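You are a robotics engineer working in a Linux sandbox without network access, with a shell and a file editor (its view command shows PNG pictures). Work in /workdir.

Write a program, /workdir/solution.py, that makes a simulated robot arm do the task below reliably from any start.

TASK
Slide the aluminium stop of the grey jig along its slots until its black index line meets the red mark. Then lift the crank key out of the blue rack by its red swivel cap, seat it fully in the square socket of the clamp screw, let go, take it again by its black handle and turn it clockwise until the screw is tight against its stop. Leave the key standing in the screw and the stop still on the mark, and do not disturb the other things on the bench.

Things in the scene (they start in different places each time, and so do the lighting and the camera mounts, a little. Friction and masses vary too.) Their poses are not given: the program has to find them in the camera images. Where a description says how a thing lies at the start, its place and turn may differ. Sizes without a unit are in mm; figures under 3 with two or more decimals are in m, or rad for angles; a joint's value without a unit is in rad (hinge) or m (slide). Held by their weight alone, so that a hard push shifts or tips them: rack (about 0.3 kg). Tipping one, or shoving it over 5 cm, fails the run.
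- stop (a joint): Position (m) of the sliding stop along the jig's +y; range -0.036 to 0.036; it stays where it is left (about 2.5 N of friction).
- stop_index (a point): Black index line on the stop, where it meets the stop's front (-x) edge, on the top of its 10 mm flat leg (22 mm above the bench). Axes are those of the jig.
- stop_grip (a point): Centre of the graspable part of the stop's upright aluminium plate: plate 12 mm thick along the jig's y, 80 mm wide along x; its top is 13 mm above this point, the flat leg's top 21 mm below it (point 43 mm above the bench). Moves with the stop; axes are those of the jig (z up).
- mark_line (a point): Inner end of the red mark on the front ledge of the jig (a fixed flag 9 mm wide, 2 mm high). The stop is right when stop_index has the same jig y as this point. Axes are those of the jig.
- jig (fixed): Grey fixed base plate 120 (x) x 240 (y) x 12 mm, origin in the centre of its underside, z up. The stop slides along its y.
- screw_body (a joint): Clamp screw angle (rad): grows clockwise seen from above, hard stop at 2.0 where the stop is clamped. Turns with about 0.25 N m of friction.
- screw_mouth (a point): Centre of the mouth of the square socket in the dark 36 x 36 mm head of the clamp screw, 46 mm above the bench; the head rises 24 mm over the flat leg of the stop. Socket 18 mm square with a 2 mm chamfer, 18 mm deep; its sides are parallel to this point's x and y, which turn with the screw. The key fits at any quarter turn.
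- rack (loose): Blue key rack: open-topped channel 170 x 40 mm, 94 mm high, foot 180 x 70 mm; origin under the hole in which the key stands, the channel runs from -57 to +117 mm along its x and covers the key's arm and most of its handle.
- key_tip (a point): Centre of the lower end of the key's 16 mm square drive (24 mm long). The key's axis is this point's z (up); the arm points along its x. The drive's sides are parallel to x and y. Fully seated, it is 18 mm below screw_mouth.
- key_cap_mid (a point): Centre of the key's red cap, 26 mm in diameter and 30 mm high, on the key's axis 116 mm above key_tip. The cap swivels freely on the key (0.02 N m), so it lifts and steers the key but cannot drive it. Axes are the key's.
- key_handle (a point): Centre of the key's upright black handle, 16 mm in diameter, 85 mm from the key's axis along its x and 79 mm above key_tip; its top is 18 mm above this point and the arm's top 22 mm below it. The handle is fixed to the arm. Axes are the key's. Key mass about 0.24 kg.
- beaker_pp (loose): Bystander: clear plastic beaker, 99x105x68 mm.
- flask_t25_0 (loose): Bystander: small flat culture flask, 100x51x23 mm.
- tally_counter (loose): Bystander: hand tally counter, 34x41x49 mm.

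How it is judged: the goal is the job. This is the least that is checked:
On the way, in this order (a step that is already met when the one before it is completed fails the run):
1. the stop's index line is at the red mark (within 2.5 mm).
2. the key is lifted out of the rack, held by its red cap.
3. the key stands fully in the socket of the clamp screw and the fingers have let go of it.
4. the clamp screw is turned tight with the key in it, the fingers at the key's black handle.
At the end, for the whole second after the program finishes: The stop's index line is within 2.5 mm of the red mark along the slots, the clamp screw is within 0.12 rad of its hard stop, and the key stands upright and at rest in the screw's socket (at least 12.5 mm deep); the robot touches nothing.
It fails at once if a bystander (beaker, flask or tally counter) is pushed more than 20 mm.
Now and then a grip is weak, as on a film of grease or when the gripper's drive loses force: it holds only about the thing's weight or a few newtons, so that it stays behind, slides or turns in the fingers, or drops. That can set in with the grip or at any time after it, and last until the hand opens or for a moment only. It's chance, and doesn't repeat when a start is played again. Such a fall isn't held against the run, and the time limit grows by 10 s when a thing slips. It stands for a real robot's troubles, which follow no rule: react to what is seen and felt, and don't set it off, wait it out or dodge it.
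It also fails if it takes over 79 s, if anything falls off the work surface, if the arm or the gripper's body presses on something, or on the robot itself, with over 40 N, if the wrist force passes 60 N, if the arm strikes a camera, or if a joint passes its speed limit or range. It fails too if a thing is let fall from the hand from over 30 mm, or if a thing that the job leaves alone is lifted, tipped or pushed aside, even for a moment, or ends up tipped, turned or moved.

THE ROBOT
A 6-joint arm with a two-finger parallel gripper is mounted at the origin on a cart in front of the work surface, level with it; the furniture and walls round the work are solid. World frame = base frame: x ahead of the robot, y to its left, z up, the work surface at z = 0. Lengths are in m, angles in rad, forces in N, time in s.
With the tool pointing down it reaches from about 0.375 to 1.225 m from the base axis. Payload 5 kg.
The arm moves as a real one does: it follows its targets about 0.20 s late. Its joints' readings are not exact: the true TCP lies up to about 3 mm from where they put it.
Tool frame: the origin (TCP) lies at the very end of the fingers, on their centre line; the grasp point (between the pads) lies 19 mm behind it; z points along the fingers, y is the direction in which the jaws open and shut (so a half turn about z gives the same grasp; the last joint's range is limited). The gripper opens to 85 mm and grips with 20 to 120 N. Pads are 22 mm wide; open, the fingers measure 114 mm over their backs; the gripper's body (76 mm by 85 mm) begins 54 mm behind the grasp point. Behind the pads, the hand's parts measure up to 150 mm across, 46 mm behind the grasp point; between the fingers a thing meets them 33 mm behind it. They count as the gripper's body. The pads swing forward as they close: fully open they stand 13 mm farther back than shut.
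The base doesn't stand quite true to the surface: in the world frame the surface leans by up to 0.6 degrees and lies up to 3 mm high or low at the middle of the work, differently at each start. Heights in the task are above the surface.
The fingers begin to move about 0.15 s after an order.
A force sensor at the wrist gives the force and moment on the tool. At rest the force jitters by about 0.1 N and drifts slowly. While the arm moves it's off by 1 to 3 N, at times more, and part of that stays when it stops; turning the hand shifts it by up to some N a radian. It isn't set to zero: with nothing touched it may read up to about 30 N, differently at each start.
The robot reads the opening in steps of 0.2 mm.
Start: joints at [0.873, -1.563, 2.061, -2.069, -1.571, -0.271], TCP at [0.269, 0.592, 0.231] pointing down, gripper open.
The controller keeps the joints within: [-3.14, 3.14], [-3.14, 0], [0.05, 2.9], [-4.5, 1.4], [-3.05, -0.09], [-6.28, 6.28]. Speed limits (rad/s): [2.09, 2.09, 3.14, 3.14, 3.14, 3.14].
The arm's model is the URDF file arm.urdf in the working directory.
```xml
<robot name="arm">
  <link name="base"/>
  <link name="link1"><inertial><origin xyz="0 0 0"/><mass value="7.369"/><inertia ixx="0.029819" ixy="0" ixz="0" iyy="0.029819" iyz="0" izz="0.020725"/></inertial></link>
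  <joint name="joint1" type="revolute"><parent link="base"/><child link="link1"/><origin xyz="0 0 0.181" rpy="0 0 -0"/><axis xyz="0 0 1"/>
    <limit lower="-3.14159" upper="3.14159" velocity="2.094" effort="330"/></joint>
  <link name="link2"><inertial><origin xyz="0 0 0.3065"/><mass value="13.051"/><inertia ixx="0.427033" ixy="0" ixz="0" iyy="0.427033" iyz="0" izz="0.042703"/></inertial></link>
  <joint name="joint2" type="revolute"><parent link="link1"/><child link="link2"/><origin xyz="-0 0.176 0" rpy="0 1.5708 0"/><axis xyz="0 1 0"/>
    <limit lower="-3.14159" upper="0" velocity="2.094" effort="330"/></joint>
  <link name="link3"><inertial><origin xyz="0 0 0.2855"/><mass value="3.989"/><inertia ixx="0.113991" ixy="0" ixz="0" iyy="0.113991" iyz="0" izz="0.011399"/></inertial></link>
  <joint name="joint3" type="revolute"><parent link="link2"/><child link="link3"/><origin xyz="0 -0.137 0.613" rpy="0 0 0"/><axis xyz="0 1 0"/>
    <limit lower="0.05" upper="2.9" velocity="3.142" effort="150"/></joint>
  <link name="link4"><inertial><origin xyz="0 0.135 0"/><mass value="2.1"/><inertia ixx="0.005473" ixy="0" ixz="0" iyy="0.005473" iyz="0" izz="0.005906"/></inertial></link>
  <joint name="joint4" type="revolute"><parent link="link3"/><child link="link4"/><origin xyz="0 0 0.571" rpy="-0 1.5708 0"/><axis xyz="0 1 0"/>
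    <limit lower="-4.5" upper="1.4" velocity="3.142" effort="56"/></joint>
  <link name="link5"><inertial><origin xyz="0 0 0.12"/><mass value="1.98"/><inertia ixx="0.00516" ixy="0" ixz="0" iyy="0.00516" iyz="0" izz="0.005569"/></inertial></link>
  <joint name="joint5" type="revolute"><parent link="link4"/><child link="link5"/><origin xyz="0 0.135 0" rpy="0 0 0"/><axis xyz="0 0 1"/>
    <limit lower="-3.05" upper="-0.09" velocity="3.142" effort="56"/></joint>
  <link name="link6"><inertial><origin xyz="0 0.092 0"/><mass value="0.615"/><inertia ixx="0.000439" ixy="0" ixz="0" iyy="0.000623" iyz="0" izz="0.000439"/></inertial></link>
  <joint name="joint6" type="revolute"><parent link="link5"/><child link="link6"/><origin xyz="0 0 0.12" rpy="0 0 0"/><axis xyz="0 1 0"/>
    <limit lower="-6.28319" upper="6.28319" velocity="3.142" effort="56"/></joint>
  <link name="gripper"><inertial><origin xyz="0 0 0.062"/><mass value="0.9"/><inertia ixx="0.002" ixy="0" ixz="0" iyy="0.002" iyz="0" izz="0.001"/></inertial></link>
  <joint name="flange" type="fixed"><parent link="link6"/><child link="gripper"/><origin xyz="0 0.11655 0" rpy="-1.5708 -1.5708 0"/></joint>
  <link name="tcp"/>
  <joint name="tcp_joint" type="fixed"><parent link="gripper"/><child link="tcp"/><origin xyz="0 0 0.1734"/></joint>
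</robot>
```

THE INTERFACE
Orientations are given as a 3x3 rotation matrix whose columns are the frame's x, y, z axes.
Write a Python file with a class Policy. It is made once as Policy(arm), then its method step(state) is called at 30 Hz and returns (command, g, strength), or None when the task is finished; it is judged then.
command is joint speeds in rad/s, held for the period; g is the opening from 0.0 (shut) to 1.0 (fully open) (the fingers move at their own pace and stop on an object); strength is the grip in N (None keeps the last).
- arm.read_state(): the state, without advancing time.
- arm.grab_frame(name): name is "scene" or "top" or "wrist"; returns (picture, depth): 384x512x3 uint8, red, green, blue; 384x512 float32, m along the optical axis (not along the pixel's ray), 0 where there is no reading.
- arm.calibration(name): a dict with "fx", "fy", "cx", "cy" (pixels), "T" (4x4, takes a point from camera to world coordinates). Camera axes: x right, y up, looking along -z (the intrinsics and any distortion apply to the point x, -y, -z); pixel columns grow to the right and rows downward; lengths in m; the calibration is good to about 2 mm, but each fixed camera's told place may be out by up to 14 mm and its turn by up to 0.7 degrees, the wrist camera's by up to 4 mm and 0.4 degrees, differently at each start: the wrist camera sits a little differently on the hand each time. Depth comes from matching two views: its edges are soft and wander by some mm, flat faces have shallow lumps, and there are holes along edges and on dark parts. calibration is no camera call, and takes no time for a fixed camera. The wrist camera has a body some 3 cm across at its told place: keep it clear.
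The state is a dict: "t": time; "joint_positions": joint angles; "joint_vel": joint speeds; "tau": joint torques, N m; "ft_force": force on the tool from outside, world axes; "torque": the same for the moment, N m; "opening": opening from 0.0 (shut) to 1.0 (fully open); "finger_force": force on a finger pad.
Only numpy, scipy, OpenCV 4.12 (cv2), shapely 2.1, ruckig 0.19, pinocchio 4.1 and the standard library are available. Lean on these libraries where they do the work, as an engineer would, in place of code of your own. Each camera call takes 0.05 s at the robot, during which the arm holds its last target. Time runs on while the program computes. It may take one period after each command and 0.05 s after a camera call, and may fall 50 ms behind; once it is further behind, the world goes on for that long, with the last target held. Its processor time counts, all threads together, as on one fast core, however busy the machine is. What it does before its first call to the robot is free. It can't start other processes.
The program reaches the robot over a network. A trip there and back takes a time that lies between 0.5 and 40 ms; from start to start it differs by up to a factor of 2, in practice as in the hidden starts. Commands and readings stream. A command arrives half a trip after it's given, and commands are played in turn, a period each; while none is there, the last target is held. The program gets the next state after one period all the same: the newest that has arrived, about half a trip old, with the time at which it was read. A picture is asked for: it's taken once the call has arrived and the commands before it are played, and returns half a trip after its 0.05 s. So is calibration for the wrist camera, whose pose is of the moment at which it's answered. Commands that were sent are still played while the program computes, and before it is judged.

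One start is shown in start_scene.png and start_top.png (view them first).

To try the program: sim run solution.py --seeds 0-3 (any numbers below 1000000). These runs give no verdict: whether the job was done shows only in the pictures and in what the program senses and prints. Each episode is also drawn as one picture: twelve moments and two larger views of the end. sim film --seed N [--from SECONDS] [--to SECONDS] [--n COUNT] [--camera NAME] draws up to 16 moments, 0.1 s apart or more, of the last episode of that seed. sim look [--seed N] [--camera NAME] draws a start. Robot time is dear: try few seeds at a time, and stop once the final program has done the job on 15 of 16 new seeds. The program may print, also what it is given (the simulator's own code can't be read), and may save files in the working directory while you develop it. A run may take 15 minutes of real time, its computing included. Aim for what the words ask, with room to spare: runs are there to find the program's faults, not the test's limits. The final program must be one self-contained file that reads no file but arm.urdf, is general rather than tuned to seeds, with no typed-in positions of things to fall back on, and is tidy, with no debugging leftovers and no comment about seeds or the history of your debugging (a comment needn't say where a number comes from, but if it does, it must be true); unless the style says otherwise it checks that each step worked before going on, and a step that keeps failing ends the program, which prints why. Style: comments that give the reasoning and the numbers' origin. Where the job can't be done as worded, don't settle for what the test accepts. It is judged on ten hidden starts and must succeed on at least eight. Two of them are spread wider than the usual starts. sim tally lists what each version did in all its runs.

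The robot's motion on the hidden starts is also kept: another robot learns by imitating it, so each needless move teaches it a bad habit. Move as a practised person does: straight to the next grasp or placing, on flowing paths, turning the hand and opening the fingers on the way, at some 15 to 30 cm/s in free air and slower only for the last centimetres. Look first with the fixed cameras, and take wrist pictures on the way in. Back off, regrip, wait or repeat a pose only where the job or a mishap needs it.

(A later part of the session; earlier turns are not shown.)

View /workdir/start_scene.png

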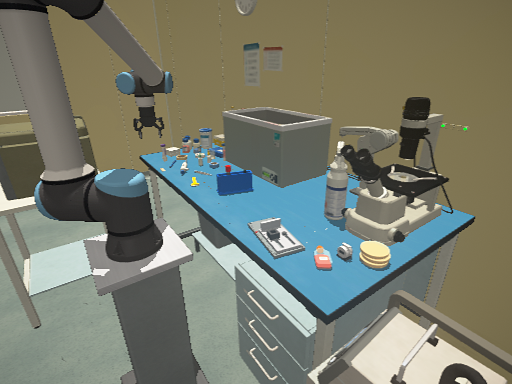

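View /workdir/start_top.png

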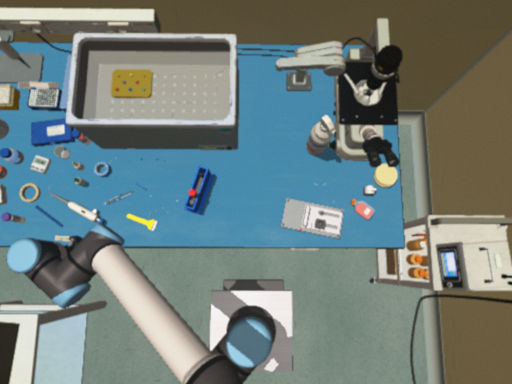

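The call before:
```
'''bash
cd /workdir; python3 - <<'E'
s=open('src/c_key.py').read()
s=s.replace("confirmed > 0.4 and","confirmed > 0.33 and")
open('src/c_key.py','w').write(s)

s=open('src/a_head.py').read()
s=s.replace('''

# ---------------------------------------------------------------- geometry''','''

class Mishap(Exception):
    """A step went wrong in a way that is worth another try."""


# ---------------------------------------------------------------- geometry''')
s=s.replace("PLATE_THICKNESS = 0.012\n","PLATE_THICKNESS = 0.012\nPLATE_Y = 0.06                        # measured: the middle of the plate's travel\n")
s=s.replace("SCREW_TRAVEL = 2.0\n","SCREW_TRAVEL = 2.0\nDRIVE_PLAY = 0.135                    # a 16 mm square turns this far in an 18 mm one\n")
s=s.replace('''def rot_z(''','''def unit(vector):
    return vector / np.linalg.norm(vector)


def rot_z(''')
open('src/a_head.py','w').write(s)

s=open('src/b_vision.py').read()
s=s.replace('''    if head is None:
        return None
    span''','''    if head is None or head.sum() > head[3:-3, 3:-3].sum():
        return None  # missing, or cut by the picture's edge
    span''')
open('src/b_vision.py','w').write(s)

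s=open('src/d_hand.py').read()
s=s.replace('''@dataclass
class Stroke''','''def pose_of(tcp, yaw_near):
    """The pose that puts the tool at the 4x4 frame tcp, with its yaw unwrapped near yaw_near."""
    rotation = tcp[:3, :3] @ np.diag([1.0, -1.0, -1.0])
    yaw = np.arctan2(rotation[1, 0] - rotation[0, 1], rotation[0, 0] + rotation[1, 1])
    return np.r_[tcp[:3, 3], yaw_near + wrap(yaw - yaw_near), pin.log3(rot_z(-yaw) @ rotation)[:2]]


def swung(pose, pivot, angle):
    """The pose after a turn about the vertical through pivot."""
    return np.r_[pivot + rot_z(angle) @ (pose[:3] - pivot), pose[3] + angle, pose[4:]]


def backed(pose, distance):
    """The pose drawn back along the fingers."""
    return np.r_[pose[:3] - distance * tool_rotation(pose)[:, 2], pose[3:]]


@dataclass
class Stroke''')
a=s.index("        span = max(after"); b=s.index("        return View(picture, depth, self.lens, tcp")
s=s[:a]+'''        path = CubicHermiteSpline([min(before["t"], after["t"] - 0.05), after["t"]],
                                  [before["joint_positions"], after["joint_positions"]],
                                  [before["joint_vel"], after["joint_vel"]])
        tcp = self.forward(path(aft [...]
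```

View /workdir/m.png

```text
seed 1: ran (23.26 s, 0.07 s of it while the program computed)
  peaks (forces smoothed over 0.04 s; joint_speed as a share of its limit): {'wrist_N': 14.21, 'joint_speed': 0.71}
  printed:
    start 0.1193761488814176 expected 2.0124590564962253
    tight 2.146334997344022 0.9326566259719722
    END True -0.10437439121977343 None
    Done: the stop is on the mark and the screw is tight.
    d/r26159359.pkl
seed 1 drawn, picture: /workdir/pics/film_14_1.png
1 run
3.08 [520.3 -25.7 206.9] [  3.9 -10.7 -24.6] 3.401 [ 0.2 -2.1 -2.2] [-0.09 -0.05  0.03] 45.0 0
3.18 [522.5 -31.4 196.3] [  2.   -5.6 -26.7] 3.403 [ 0.3 -2.  -1.8] [-0.06 -0.04  0.03] 45.0 0
3.28 [523.8 -34.6 184.5] [  0.7  -2.4 -27.3] 3.403 [ 0.5 -1.5 -2. ] [-0.05 -0.06  0.03] 45.0 0
3.38 [524.3 -36.1 172.3] [  0.2  -1.  -26.4] 3.403 [ 0.2 -2.4 -2.1] [-0.03 -0.03  0.04] 45.0 0
3.53 [524.5 -36.9 156.3] [  1.5  -4.  -21.4] 3.404 [-0.9 -1.5 -2. ] [ 0.01 -0.01  0.02] 45.0 0
3.63 [525.1 -38.1 147. ] [  5.5 -13.7 -24.9] 3.405 [ 0.1 -1.1 -2.3] [0.06 0.02 0.03] 45.0 0
3.73 [527.1 -42.9 136.3] [  9.3 -23.4 -29.3] 3.407 [ 0.  -0.5 -1.9] [0.1  0.01 0.01] 45.0 0
3.83 [531.  -52.2 123.9] [ 10.1 -25.6 -33.4] 3.408 [-0.1 -1.1 -1.8] [0.03 0.   0.03] 45.0 0
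3.93 [535.9 -63.6 109.6] [  7.1 -18.6 -35.8] 3.409 [-0.8 -1.7 -3.1] [-0.05 -0.04  0.03] 45.0 0
4.03 [539.8 -73.2  93.8] [  3.2  -9.2 -35.8] 3.409 [ 0.3 -1.5 -2.2] [-0.12 -0.07  0.04] 45.0 0
4.13 [541.9 -78.6  77.7] [  1.1  -3.8 -32.9] 3.409 [ 0.5 -1.7 -1.8] [-0.07 -0.05  0.02] 45.0 0
4.23 [542.7 -81.   62.4] [  0.3  -1.4 -26.9] 3.409 [ 0.5 -2.1 -2.5] [-0.06 -0.04  0.03] 45.0 0
4.33 [543.  -81.9  49.5] [  0.   -0.5 -18.6] 3.409 [-0.  -1.9 -1.8] [-0.03 -0.03  0.03] 45.0 0
4.43 [543.  -82.2  39.9] [  0.1  -0.2 -10.1] 3.409 [ 0.2 -1.8 -2.1] [-0.02 -0.03  0.  ] 45.0 0
4.53 [542.9 -82.3  34.3] [ 0.1 -0.1 -4.5] 3.409 [ 0.3 -1.5 -2.2] [-0.02 -0.02  0.03] 45.0 0
4.63 [542.9 -82.4  31.6] [ 0.1 -0.1 -1.8] 3.409 [ 0.5 -1.5 -2. ] [-0.02 -0.01  0.02] 45.0 0
4.73 [543.  -82.4  30.5] [ 0.  -0.  -0.7] 3.409 [ 0.2 -1.6 -1.8] [-0.02 -0.04  0.02] 45.0 0
4.83 [543.  -82.4  30.1] [ 0.  -0.  -0.3] 3.409 [ 0.2 -1.5 -1.8] [-0.02 -0.03  0.01] 39.2 0
4.93 [543.  -82.4  29.9] [ 0.  -0.  -0.1] 3.409 [ 0.1 -1.6 -1.8] [-0.02 -0.04  0.03] 24.4 0
5.03 [543.1 -82.5  29.9] [-0.   0.1 -0.1] 3.409 [-3.6 -2.9  3.4] [-0.46  0.97 -0.14] 11.3 32
5.13 [543.  -82.5  29.9] [-0.1  0.2 -0.1] 3.409 [-2.3 -1.5  3.1] [ 0.    0.71 -0.12] 11.3 32
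5.23 [543.1 -82.4  29.9] [-0.6  1.9 -0.1] 3.409 [-1.6 -2.5  1.7] [-0.28  0.48 -0.13] 11.3 31
5.33 [542.9 -82.   30. ] [-1.7  5.9 -0.1] 3.409 [ 0.1 -4.5 -2. ] [-0.74 -0.03 -0.12] 11.3 31
5.43 [542.4 -80.1  30. ] [-3.1 11.  -0.1] 3.409 [ 0.6 -5.  -2.7] [-0.8  -0.1  -0.12] 11.3 31
5.53 [541.3 -75.9  30. ] [-4.4 15.8 -0.1] 3.409 [ 0.5 -5.2 -1.9] [-0.88 -0.   -0.11] 11.3 31
5.63 [539.5 -69.5  30. ] [-5.2 18.8 -0.1] 3.409 [-0.2 -5.  -1.3] [-0.96  0.18 -0.12] 11.3 31
5.73 [537.4 -61.5  30. ] [-5.3 19.1 -0.1] 3.409 [-1.5 -5.  -0.2] [-0.98  0.38 -0.12] 11.3 31
5.83 [535.  -53.1  30. ] [-4.6 16.5 -0.1] 3.409 [-1.6 -5.4  0.7] [-0.99  0.49 -0.12] 11.3 31
5.93 [532.9 -45.3  30. ] [-3.4 11.9 -0.1] 3.409 [-1.6 -5.   0.9] [-0.91  0.46 -0.14] 11.3 31
6.03 [531.3 -39.5  30.1] [-2.   6.8 -0.1] 3.409 [-0.9 -4.9  1. ] [-0.8   0.28 -0.14] 11.3 31
6.13 [530.3 -35.9  30.1] [-1.   3.2 -0.1] 3.409 [-0.  -4.  -0.3] [-0.7   0.08 -0.14] 11.3 31
6.23 [529.8 -34.1  30.1] [-0.5  1.4 -0.1] 3.409 [ 0.1 -3.9 -0.7] [-0.68 -0.02 -0.13] 11.3 31
6.33 [529.6 -33.4  30.1] [-0.3  0.7 -0.1] 3.409 [ 0.1 -4.  -1. ] [-0.68 -0.08 -0.11] 11.3 31
6.49 [529.5 -33.   30.1] [-0.2  0.3 -0.1] 3.409 [ 0.3 -4.2 -1. ] [-0.66 -0.09 -0.12] 11.3 31
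6.59 [529.5 -32.9  30.1] [-0.2  0.2 -0.1] 3.409 [ 0.  -1.5 -2.4] [ 0.03 -0.03  0.05] 12.9 0
6.69 [529.3 -32.7  29.9] [-0.   0.   1.9] 3.409 [ 0.1 -1.6 -1.7] [-0.01 -0.02  0.03] 27.1 0
6.79 [529.2 -32.7  30.4] [ 0.1 -0.  12.2] 3.409 [ 0.1 -1.6 -2.4] [-0.04 -0.02  0.03] 42.1 0
6.89 [529.1 -32.6  34.2] [ 0.2 -0.  30. ] 3.409 [ 0.2 -1.9 -3.3] [-0.01 -0.04  0.03] 49.9 0
6.99 [529.1 -32.7  44.9] [ 0.2 -0.  48.8] 3.409 [ 0.1 -1.7 -3.5] [-0.01 -0.03  0.02] 49.9 0
7.14 [529.9 -33.   75.5] [-0.6  0.4 49.7] 3.410 [ 0.3 -0.7 -0.7] [-0.01 -0.07  0.02] 49.9 0
7.24 [530.  -33.   96.7] [-0.9  2.3 55.3] 3.428 [-0.2 -2.2 -3.4] [-0.01 -0.02  0.02] 49.9 0
7.34 [530.1 -32.4 120.7] [-1.6  7.1 48.4] 3.479 [-0.7 -2.2 -1.8] [-0.07 -0.04  0.02] 49.9 0
7.44 [530.1 -30.2 143.7] [-2.6 14.2 31.8] 3.567 [ 0.2 -1.6 -0.3] [-0.07 -0.06  0.02] 49.9 0
7.54 [529.4 -24.9 160.4] [-3.3 22.  15.4] 3.692 [-0.6 -2.3 -0.5] [-0.09 -0.04  0.02] 49.9 0
7.64 [528.3 -16.  169.4] [-3.8 29.2  6.4] 3.843 [-0.8 -2.3 -1. ] [-0.08 -0.02  0.02] 49.9 0
7.74 [526.7  -3.8 173.3] [-4.2 34.4  2.5] 4.008 [-0.7 -2.9 -0.2] [-0.06 -0.02  0.03] 49.9 0
7.84 [525.1  11.  174.8] [-4.4 37.   1. ] 4.172 [-1.2 -1.  -1. ] [-0.03 -0.03  0.02] 49.9 0
7.94 [523.3  27.3 175.5] [-4.3 36.3  0.4] 4.321 [-0.2 -2.1 -0.6] [-0.01 -0.02  0.03] 49.9 0
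8.04 [521.6  43.8 175.7] [-3.9 32.6  0.1] 4.442 [-1.7 -1.2 -2.6] [ 0.03 -0.01  0.01] 49.9 0
8.14 [519.9  59.  175.8] [-3.2 26.4 -0.8] 4.526 [-1.  -1.6 -1.5] [ 0.06 -0.    0.01] 49.9 0
8.24 [518.5  71.7 175.6] [-2.3 18.6 -3.4] 4.573 [-1.6 -1.2 -2.2] [ 0.07 -0.    0.01] 49.9 0
8.34 [517.4  81.  174.5] [-1.4 10.8 -6.7] 4.588 [-1.5 -2.1 -1.8] [0.08 0.   0.  ] 49.9 0
8.44 [516.7  86.9 171.9] [-0.7  5.1 -9. ] 4.589 [-1.6 -1.7 -1.9] [ 0.08  0.01 -0.  ] 49.9 0
8.54 [516.4  89.9 168.2] [-0.3  2.1 -9.1] 4.590 [-1.6 -1.7 -2.1] [ 0.04 -0.    0.  ] 49.9 0
8.70 [516.1  91.5 162.4] [ 1.4 -0.9 -7.6] 4.614 [-1.5 -2.2 -2. ] [0.03 0.02 0.  ] 49.9 0
8.80 [516.5  91.4 159.3] [  3.1  -3.  -12. ] 4.650 [-1.5 -2.3 -1.7] [ 0.03  0.03 -0.02] 49.9 0
8.90 [517.8  90.3 154.6] [  2.2  -2.5 -19.2] 4.658 [-1.8 -2.5 -1.9] [ 0.02 -0.01 -0.01] 49.9 0
9.00 [519.1  89.  147.1] [  0.7  -1.5 -25. ] 4.658 [-1.4 -2.5 -1.6] [ 0.03 -0.02 -0.01] 49.9 0
9.10 [519.8  88.2 136.6] [  0.   -0.9 -25.7] 4.658 [-1.5 -2.6 -1.7] [ 0.04 -0.02  0.01] 49.9 0
9.20 [519.9  87.7 124.9] [ -0.2  -0.5 -20.5] 4.658 [-1.  -2.1 -1.5] [ 0.05 -0.01  0.01] 49.9 0
9.30 [519.8  87.4 114.8] [ -0.1  -0.3 -12. ] 4.658 [-1.1 -1.9 -2.3] [ 0.05 -0.02 -0.01] 49.9 0
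9.40 [519.7  87.3 108.3] [ 0.  -0.1 -5.5] 4.658 [-1.6 -2.1 -2.7] [ 0.04 -0.02 -0.01] 49.9 0
9.50 [519.7  87.2 105. ] [ 0.1 -0.1 -2.2] 4.658 [-1.4 -2.2 -2.3] [ 0.06 -0.02 -0.01] 49.9 0
9.60 [519.7  87.2 103.7] [ 0.  -0.  -0.9] 4.658 [-1.5 -2.  -1.7] [ 0.05 -0.01  0.  ] 49.9 0
9.70 [519.7  87.2 103.2] [ 0.  -0.  -0.3] 4.658 [-1.4 -2.2 -1.7] [ 0.04 -0.03 -0.01] 48.6 0
9.80 [519.7  87.2 103. ] [ 0.  -0.  -0.1] 4.658 [-1.5 -2.2 -1.7] [ 0.05 -0.02 -0.02] 34.4 0
9.90 [520.   87.1 103.1] [-0.3  0.  -0.3] 4.658 [-3.2 -2.1  3.3] [ 0.09  0.62 -0.03] 24.0 78
10.00 [520.   87.1 103.1] [-0.2  0.   0.1] 4.658 [-3.1 -2.   4. ] [ 0.09  0.6  -0.03] 24.0 78
10.10 [519.9  87.1 103.2] [-0.2  0.   4.8] 4.658 [-2.7 -2.   1.1] [ 0.08  0.45 -0.02] 24.0 78
10.20 [519.5  87.2 104.3] [ 0.2 -0.  15.7] 4.658 [-1.3 -2.1 -4.5] [ 0.07 -0.04 -0.01] 24.0 79
10.30 [519.4  87.2 109.6] [ 0.4 -0.  29.3] 4.658 [-0.7 -2.7 -5.1] [ 0.07 -0.   -0.02] 24.0 78
10.40 [519.5  87.2 120.7] [ 0.3 -0.  40.8] 4.658 [-1.2 -2.3 -5.5] [ 0.08 -0.01 -0.01] 24.0 78
10.50 [519.8  87.1 137.3] [-0.   0.  46.4] 4.658 [-0.8 -2.4 -5.2] [ 0.06 -0.03 -0.02] 24.0 78
10.60 [520.1  87.1 157.4] [-0.4  0.1 44.1] 4.658 [-0.4 -2.2 -4.4] [ 0.06 -0.02 -0.01] 24.0 78
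10.70 [520.3  87.1 177.5] [-0.6  0.  34.6] 4.658 [-1.6 -2.6 -3.1] [ 0.07 -0.03 -0.01] 24.0 78
10.80 [520.3  87.  194.4] [-0.4 -2.4 21.2] 4.661 [-2.  -1.4 -3.5] [ 0.07 -0.02  0.  ] 24.0 78
10.90 [520.2  86.4 205.8] [  0.5 -11.   10.1] 4.668 [-1.5 -1.5 -2.8] [ 0.14 -0.   -0.  ] 24.0 78
11.00 [520.3  82.7 211.6] [  2.  -25.2   4.2] 4.684 [-1.6 -1.7 -3.5] [ 0.21  0.01 -0.01] 24.0 78
11.10 [521.1  73.4 214. ] [  3.7 -42.    1.8] 4.706 [-1.9 -1.  -3.6] [ 0.27  0.02 -0.01] 24.0 78
11.20 [522.7  56.9 215. ] [  4.9 -57.8   0.8] 4.734 [-1.9 -0.6 -3.5] [ 0.27  0.02 -0.  ] 24.0 78
11.30 [525.1  33.1 215.4] [  5.7 -69.4   0.4] 4.764 [-2.2 -0.3 -3.7] [ 0.22 -0.01 -0.01] 24.0 78
11.40 [528.2   3.5 215.6] [  5.8 -74.6   0.3] 4.794 [-1.  -1.9 -5.4] [ 0.15  0.   -0.01] 24.0 78
11.50 [531.4 -29.2 215.6] [  5.3 -72.5   0.2] 4.821 [-1.9 -2.5 -4.5] [ 0.05  0.02 -0.01] 24.0 78
11.60 [534.5 -61.9 215.7] [  4.3 -63.3  -0.1] 4.841 [-2.7 -2.7 -4.3] [-0.06 -0.01 -0.02] 24.0 78
11.70 [537.  -91.5 215.7] [  3.2 -48.7  -2.7] 4.854 [-2.  -3.4 -5. ] [-0.15 -0.01 -0.01] 24.0 78
11.80 [ 538.8 -115.3  214.9] [  1.9 -31.6  -8.5] 4.859 [-1.2 -3.1 -3.6] [-0.2   0.   -0.03] 24.0 78
11.90 [ 540.  -131.8  211.9] [  0.9 -16.3 -15.2] 4.860 [-1.7 -3.3 -2.6] [-0.2   0.   -0.01] 24.0 78
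12.05 [ 540.6 -143.5  202.8] [  0.2  -4.5 -17.9] 4.864 [-1.2 -3.1 -4. ] [-0.1   0.02 -0.03] 24.0 78
12.15 [ 540.8 -146.3  195.6] [ -0.1  -1.6 -24.4] 4.873 [-1.4 -2.7 -3.7] [-0.04  0.01 -0.02] 24.0 78
12.25 [ 540.8 -147.3  185.4] [ -0.2  -0.6 -27.1] 4.874 [-1.7 -2.3 -3.5] [ 0.    0.03 -0.01] 24.0 79
12.35 [ 540.8 -147.7  173.3] [ -0.1  -0.2 -23.6] 4.874 [-1.1 -2.7 -4.5] [ 0.02  0.03 -0.02] 24.0 79
12.45 [ 540.7 -147.8  162. ] [ -0.   -0.1 -16.1] 4.874 [-1.4 -2.5 -4.3] [ 0.05  0.02 -0.03] 24.0 79
12.55 [ 540.5 -147.7  153.6] [ 0.1 -0.1 -9.9] 4.874 [-1.3 -2.4 -3.9] [ 0.04  0.03 -0.02] 24.0 79
12.65 [ 540.5 -147.7  148.3] [ 0.2 -0.1 -6.4] 4.874 [-1.5 -2.4 -3.9] [ 0.04  0.03 -0.02] 24.0 79
12.75 [ 540.5 -147.8  145. ] [ 0.2 -0.1 -4.8] 4.874 [-1.9 -2.8 -3.8] [ 0.04  0.03 -0.  ] 24.0 79
12.85 [ 540.5 -147.8  142.6] [ 0.1 -0.1 -4.5] 4.874 [-1.5 -2.7 -3.9] [-0.04  0.04 -0.02] 24.0 79
12.95 [ 540.5 -147.8  140.5] [ 0.1 -0.1 -5.5] 4.874 [-1.5 -2.6 -3.5] [-0.03  0.03 -0.01] 24.0 79
13.05 [ 540.6 -147.8  138.2] [ 0.1 -0.1 -6.6] 4.874 [-1.7 -2.6 -3.6] [-0.01  0.01 -0.  ] 24.0 79
13.15 [ 540.6 -147.8  135.3] [ 0.1 -0.1 -7. ] 4.874 [-1.7 -2.5 -3.6] [-0.02  0.01 -0.02] 24.0 79
13.25 [ 540.5 -147.8  132. ] [ 0.1 -0.1 -5.7] 4.874 [-1.2 -2.3 -3.9] [-0.02  0.01 -0.01] 24.0 79
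13.35 [ 540.5 -147.8  129.2] [ 0.1 -0.1 -3.9] 4.874 [-1.3 -2.8 -4.1] [-0.06  0.02 -0.02] 24.0 79
13.45 [ 540.5 -147.8  127.2] [ 0.2 -0.1 -2.8] 4.874 [-1.6 -3.  -3.9] [-0.05  0.02 -0.01] 24.0 79
13.55 [ 540.5 -147.8  125.7] [ 0.1 -0.1 -2.4] 4.874 [-1.7 -2.5 -2.6] [-0.    0.03 -0.03] 24.0 79
13.65 [ 541.1 -148.2  125.3] [-0.5  0.3 -0.6] 4.874 [-3.6 -1.6 13. ] [ 0.28  0.91 -0.04] 24.0 81
13.75 [ 541.2 -148.3  125.4] [-0.6  0.4 -0.6] 4.874 [-4.2 -1.5 11.6] [ 0.31  1.02 -0.02] 24.0 80
13.90 [ 541.2 -148.2  125.4] [-0.5  0.4 -0.6] 4.874 [-3.8 -1.5  9.8] [ 0.29  0.91 -0.04] 24.0 80
14.00 [ 540.9 -148.   125.1] [-0.2  0.2 -0.3] 4.874 [-1.6 -2.5 -1.9] [ 0.04  0.04 -0.02] 30.0 0
14.10 [ 540.7 -147.9  124.8] [-0.   0.   1.2] 4.874 [-1.7 -2.4 -1.8] [ 0.05  0.01 -0.03] 44.8 0
14.20 [ 540.6 -147.8  125. ] [ 0.1 -0.  12.5] 4.874 [-1.4 -2.5 -2.1] [ 0.04  0.02 -0.02] 49.9 0
14.30 [ 540.4 -147.8  128.7] [ 0.2 -0.1 29.3] 4.874 [-1.6 -2.5 -3.1] [ 0.07  0.02 -0.02] 45.0 0
14.40 [ 540.5 -147.8  139.4] [ 0.3 -0.  35.1] 4.871 [-1.6 -2.3 -2.4] [ 0.06  0.02 -0.02] 45.0 0
14.50 [ 540.9 -148.   154.8] [ 0.9  0.3 24.2] 4.852 [-2.  -1.7 -2.5] [ 0.05  0.03 -0.02] 45.0 0
14.60 [ 541.5 -148.1  167.6] [ 2.7  0.7 11.4] 4.808 [-1.3 -2.2 -1.4] [ 0.04  0.02 -0.03] 45.0 0
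14.70 [ 542.5 -147.8  174.4] [5.7 1.  4.7] 4.732 [-1.4 -2.6 -1.6] [ 0.03  0.04 -0.02] 45.0 0
14.80 [ 544.7 -147.4  177.2] [9.3 1.4 1.8] 4.625 [-1.5 -2.6 -1.8] [ 0.04  0.04 -0.01] 45.0 0
14.90 [ 548.4 -146.8  178.3] [12.8  1.9  0.7] 4.490 [-1.7 -2.9 -1.8] [ 0.04  0.02 -0.01] 45.0 0
15.00 [ 553.6 -146.   178.7] [15.9  2.3  0.3] 4.333 [-1.3 -2.8 -1.3] [ 0.04  0.02 -0.02] 45.0 0
15.10 [ 560.4 -145.1  179. ] [18.3  2.7  0.1] 4.162 [-1.9 -2.8 -1.6] [0.02 0.02 0.  ] 45.0 0
15.20 [ 568.3 -144.   179.1] [19.8  2.9 -0. ] 3.986 [-1.8 -2.6 -3. ] [ 0.04 -0.01  0.  ] 45.0 0
15.30 [ 577.  -142.8  179.1] [20.1  3.  -0.1] 3.816 [-1.5 -1.1 -2.5] [ 0.03 -0.01  0.01] 45.0 0
15.40 [ 586.  -141.5  179.1] [19.4  2.9 -0.1] 3.661 [-0.3 -1.9 -1.4] [ 0.03 -0.03  0.02] 45.0 0
15.50 [ 594.8 -140.3  179.1] [17.7  2.6 -0.1] 3.528 [-0.2 -1.5 -2.1] [ 0.02 -0.05  0.03] 45.0 0
15.60 [ 603.  -139.1  179.1] [15.1  2.3 -0.4] 3.423 [-0.7 -1.8 -2.1] [-0.01 -0.06  0.04] 45.0 0
15.70 [ 610.1 -138.1  179.1] [11.9  1.8 -1.9] 3.350 [-0.4 -2.2 -2.6] [-0.   -0.07  0.03] 45.0 0
15.80 [ 615.9 -137.2  178.5] [ 8.4  1.3 -4.4] 3.308 [ 0.3 -1.6 -2.4] [-0.   -0.05  0.02] 45.0 0
15.90 [ 620.1 -136.6  176.9] [ 5.   0.8 -7. ] 3.291 [ 0.4 -1.7 -2.3] [-0.01 -0.08  0.02] 45.0 0
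16.00 [ 622.8 -136.2  174.1] [ 2.4  0.4 -8.6] 3.288 [ 0.6 -2.2 -1.5] [-0.02 -0.03  0.03] 45.0 0
16.10 [ 624.2 -136.   170.5] [ 1.   0.2 -8.5] 3.288 [-0. -2. -2.] [-0.01 -0.05  0.02] 45.0 0
16.26 [ 625.  -135.8  164.8] [ 0.6  0.2 -5.9] 3.288 [ 0.4 -1.4 -1.9] [-0.01 -0.03  0.03] 45.0 0
16.36 [ 625.3 -135.8  162.2] [ 0.9  0.4 -8.9] 3.287 [ 0.1 -1.6 -1.7] [-0.04 -0.02  0.04] 45.0 0
16.46 [ 625.7 -135.7  158.8] [  0.6   0.3 -15.3] 3.286 [ 0.3 -1.6 -1.6] [-0.01 -0.03  0.02] 45.0 0
16.56 [ 626.2 -135.6  152.9] [  0.1   0.2 -23. ] 3.286 [ 0.3 -1.7 -1.8] [-0.02 -0.04  0.03] 45.0 0
16.66 [ 626.4 -135.6  143.6] [ -0.1   0.2 -28.3] 3.286 [ 0.1 -2.  -1.3] [-0.03 -0.04  0.02] 45.0 0
16.76 [ 626.5 -135.5  131.5] [ -0.2   0.2 -28.7] 3.286 [ 0.2 -1.5 -1.4] [-0.02 -0.04  0.02] 45.0 0
16.86 [ 626.5 -135.5  118.5] [ -0.2   0.1 -23.9] 3.286 [ 0.7 -1.7 -2.6] [-0.   -0.04  0.02] 45.0 0
16.96 [ 626.4 -135.4  107. ] [ -0.1   0.1 -15.6] 3.286 [ 0.6 -1.8 -1.5] [-0.02 -0.03  0.02] 45.0 0
17.06 [ 626.2 -135.4   98.8] [ 0.  -0.  -7.7] 3.286 [ 0.1 -1.7 -2.6] [-0.02 -0.02  0.04] 45.0 0
17.16 [ 626.2 -135.4   94.3] [ 0.1 -0.  -3.2] 3.286 [ 0.5 -1.3 -2.1] [-0.02 -0.02  0.03] 45.0 0
17.26 [ 626.2 -135.4   92.4] [ 0.1 -0.  -1.3] 3.286 [ 0.2 -1.8 -2.1] [-0.01 -0.02  0.02] 45.0 0
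17.36 [ 626.3 -135.4   91.6] [ 0.  -0.  -0.5] 3.286 [ 0.5 -1.8 -2. ] [-0.02 -0.04  0.03] 45.0 0
17.46 [ 626.3 -135.4   91.3] [ 0.  -0.  -0.2] 3.286 [ 0.4 -1.7 -1.9] [-0.03 -0.03  0.01] 34.2 0
17.56 [ 626.3 -135.4   91.2] [ 0.  -0.  -0.1] 3.286 [ 0.3 -1.7 -1.9] [-0.01 -0.02  0.03] 19.4 0
17.66 [ 626.3 -135.4   91.2] [ 0.  -0.3 -0.1] 3.283 [ 0.3 -1.7 -1.4] [-0.03  0.02  0.03] 14.8 40
17.76 [ 626.3 -135.5   91.2] [ 0.4 -2.7 -0. ] 3.253 [ 0.3 -1.6 -1.3] [-0.07  0.03  0.03] 14.8 40
17.86 [ 626.4 -136.3   91.1] [ 0.7 -7.1 -0. ] 3.193 [ 0.9 -1.3 -1. ] [-0.02 -0.01  0.03] 14.8 40
17.96 [ 626.7 -138.9   91.2] [  0.5 -12.3  -0. ] 3.103 [ 0.5 -1.2 -1.6] [-0.02 -0.    0.05] 14.8 40
18.06 [ 627.  -143.7   91.2] [ -0.8 -17.8  -0.1] 2.983 [ 1.  -1.3 -1.4] [-0.18 -0.03  0.09] 14.8 40
18.16 [ 627.  -151.    91.3] [ -3.3 -21.5  -0.2] 2.853 [ 2.7  0.6 -0.3] [ 0.54 -0.56  0.16] 14.8 40
18.26 [ 626.1 -160.1   91.3] [ -6.3 -22.8  -0.2] 2.723 [4.3 0.3 0.3] [ 0.48 -0.85  0.17] 14.8 40
18.36 [ 624.  -170.3   91.4] [ -9.3 -22.6  -0.3] 2.593 [ 4.7 -0.8 -0. ] [ 0.36 -1.05  0.16] 14.8 40
18.46 [ 620.5 -180.6   91.5] [-12.2 -21.5  -0.3] 2.463 [ 4.9 -1.4 -0.1] [ 0.21 -1.14  0.14] 14.8 40
18.56 [ 615.6 -190.5   91.5] [-15.  -19.8  -0.4] 2.333 [ 4.7 -2.2  0.1] [ 0.03 -1.17  0.15] 14.8 40
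18.66 [ 609.5 -199.8   91.5] [-17.5 -17.8  -0.4] 2.203 [ 5.2 -3.  -0.4] [-0.11 -1.15  0.14] 14.8 40
18.76 [ 602.3 -208.3   91.5] [-19.7 -15.4  -0.4] 2.073 [ 5.1 -3.1  0.6] [-0.29 -1.14  0.13] 14.8 40
18.86 [ 594.  -215.7   91.5] [-21.5 -12.7  -0.4] 1.943 [ 4.8 -3.7  0.5] [-0.44 -1.08  0.13] 14.8 40
18.96 [ 584.7 -222.    91.5] [-23.   -9.9  -0.4] 1.813 [ 4.6 -4.3 -0.6] [-0.5  -0.94  0.14] 14.8 40
19.06 [ 574.8 -227.1   91.6] [-24.1  -6.8  -0.5] 1.683 [ 3.9 -5.5 -0.6] [-0.67 -0.87  0.11] 14.8 40
19.16 [ 564.4 -230.8   91.6] [-24.2  -3.6  -0.5] 1.560 [ 3.2 -7.  -0.4] [-0.85 -0.8   0.14] 14.8 40
19.26 [ 553.7 -233.2   91.6] [-21.9  -0.8  -0.5] 1.463 [ 4.1 -7.4  0.1] [-0.99 -0.65  0.13] 14.8 40
19.36 [ 543.7 -234.1   91.6] [-17.9   1.   -0.5] 1.393 [ 3.1 -7.   0.1] [-1.   -0.54  0.11] 14.8 40
19.46 [ 535.2 -234.1   91.6] [-12.2   1.5  -0.5] 1.360 [ 2.9 -7.   0.6] [-0.89 -0.43  0.1 ] 14.8 40
19.56 [ 529.2 -233.7   91.6] [-7.8  1.4 -0.5] 1.340 [ 2.3 -6.6  0.5] [-0.8  -0.35  0.08] 14.8 40
19.66 [ 525.3 -233.2   91.5] [-5.6  1.3 -0.4] 1.320 [ 1.5 -6.1  0.8] [-0.64 -0.37  0.07] 14.8 40
19.76 [ 522.6 -232.7   91.5] [-4.7  1.3 -0.4] 1.300 [ 2.5 -6.   0.7] [-0.55 -0.37  0.07] 14.8 40
19.86 [ 520.6 -232.3   91.5] [-4.3  1.3 -0.3] 1.280 [ 2.2 -5.9  0.4] [-0.53 -0.35  0.08] 14.8 40
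19.96 [ 518.8 -231.8   91.5] [-4.1  1.4 -0.3] 1.260 [ 2.1 -5.6  0.8] [-0.53 -0.35  0.07] 14.8 40
20.06 [ 517.  -231.3   91.5] [-4.   1.5 -0.3] 1.240 [ 1.4 -5.7  0.8] [-0.56 -0.33  0.09] 14.8 40
20.16 [ 515.4 -230.8   91.5] [-4.   1.5 -0.3] 1.220 [ 1.8 -5.6  1. ] [-0.56 -0.32  0.08] 14.8 40
20.26 [ 513.7 -230.3   91.5] [-3.9  1.6 -0.4] 1.200 [ 2.1 -5.8  0.7] [-0.59 -0.31  0.07] 14.8 40
20.36 [ 512.1 -229.8   91.5] [-3.9  1.7 -0.4] 1.180 [ 2.9 -6.   0.3] [-0.65 -0.69  0.1 ] 14.8 40
20.46 [ 510.6 -229.2   91.6] [-4.   1.8 -0.4] 1.160 [ 5.6 -6.3 -1.2] [-0.73 -1.36  0.15] 14.8 40
20.56 [ 509.1 -228.6   91.6] [-4.2  1.9 -0.5] 1.140 [ 7.2 -6.5 -1.7] [-0.79 -2.04  0.21] 14.8 40
20.66 [ 507.8 -228.    91.7] [ 0.8 -0.4 -0.1] 1.178 [ 8.2 -6.5 -2.3] [-0.79 -2.48  0.23] 14.8 40
20.76 [ 508.2 -228.1   91.8] [ 0.5 -0.3 -0.1] 1.178 [ 7.2 -4.7 -3.7] [-0.31 -2.01  0.22] 14.8 40
20.86 [ 508.5 -228.3   91.8] [ 0.1 -0.1 -0.1] 1.178 [ 5.9 -4.2 -3.9] [-0.12 -1.58  0.2 ] 14.8 40
20.96 [ 508.7 -228.3   91.8] [-0.1 -0.1 -0.1] 1.178 [ 5.1 -3.6 -3.1] [ 0.06 -1.17 -0.04] 16.1 2
21.06 [ 508.6 -228.4   91.7] [ 0.  -0.   0.1] 1.178 [ 0.7 -4.3 -1.8] [-0.07  0.03 -0.07] 30.5 0
21.16 [ 508.6 -228.4   91.7] [ 0.  -0.   6.2] 1.178 [ 0.9 -4.3 -2.1] [-0.06  0.02 -0.06] 44.4 0
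21.26 [ 508.5 -228.3   93.3] [ 0.1 -0.1 23.1] 1.178 [ 0.7 -4.  -3.1] [-0.04  0.03 -0.05] 45.0 0
21.36 [ 508.4 -228.3  101. ] [ 0.2 -0.1 41.3] 1.178 [ 0.7 -4.3 -3.6] [-0.05  0.02 -0.05] 45.0 0
21.46 [ 508.7 -228.5  117. ] [-0.   0.  48.4] 1.178 [ 0.5 -4.1 -2.5] [-0.05  0.03 -0.03] 45.0 0
21.56 [ 509.1 -228.8  138.1] [-0.4  0.4 39.3] 1.178 [ 0.3 -4.8 -1.9] [-0.08  0.04 -0.06] 45.0 0
21.66 [ 509.3 -229.   157.4] [-0.6  0.6 21.6] 1.178 [ 0.9 -3.9 -0.4] [-0.05  0.02 -0.05] 45.0 0
21.76 [ 509.2 -228.9  169.6] [-0.6  0.5  9.4] 1.178 [ 0.8 -4.3 -0.8] [-0.05  0.03 -0.05] 45.0 0
21.86 [ 509.  -228.7  175.3] [-0.3  0.3  3.8] 1.178 [ 0.6 -4.2 -1.1] [-0.05  0.03 -0.06] 45.0 0
```

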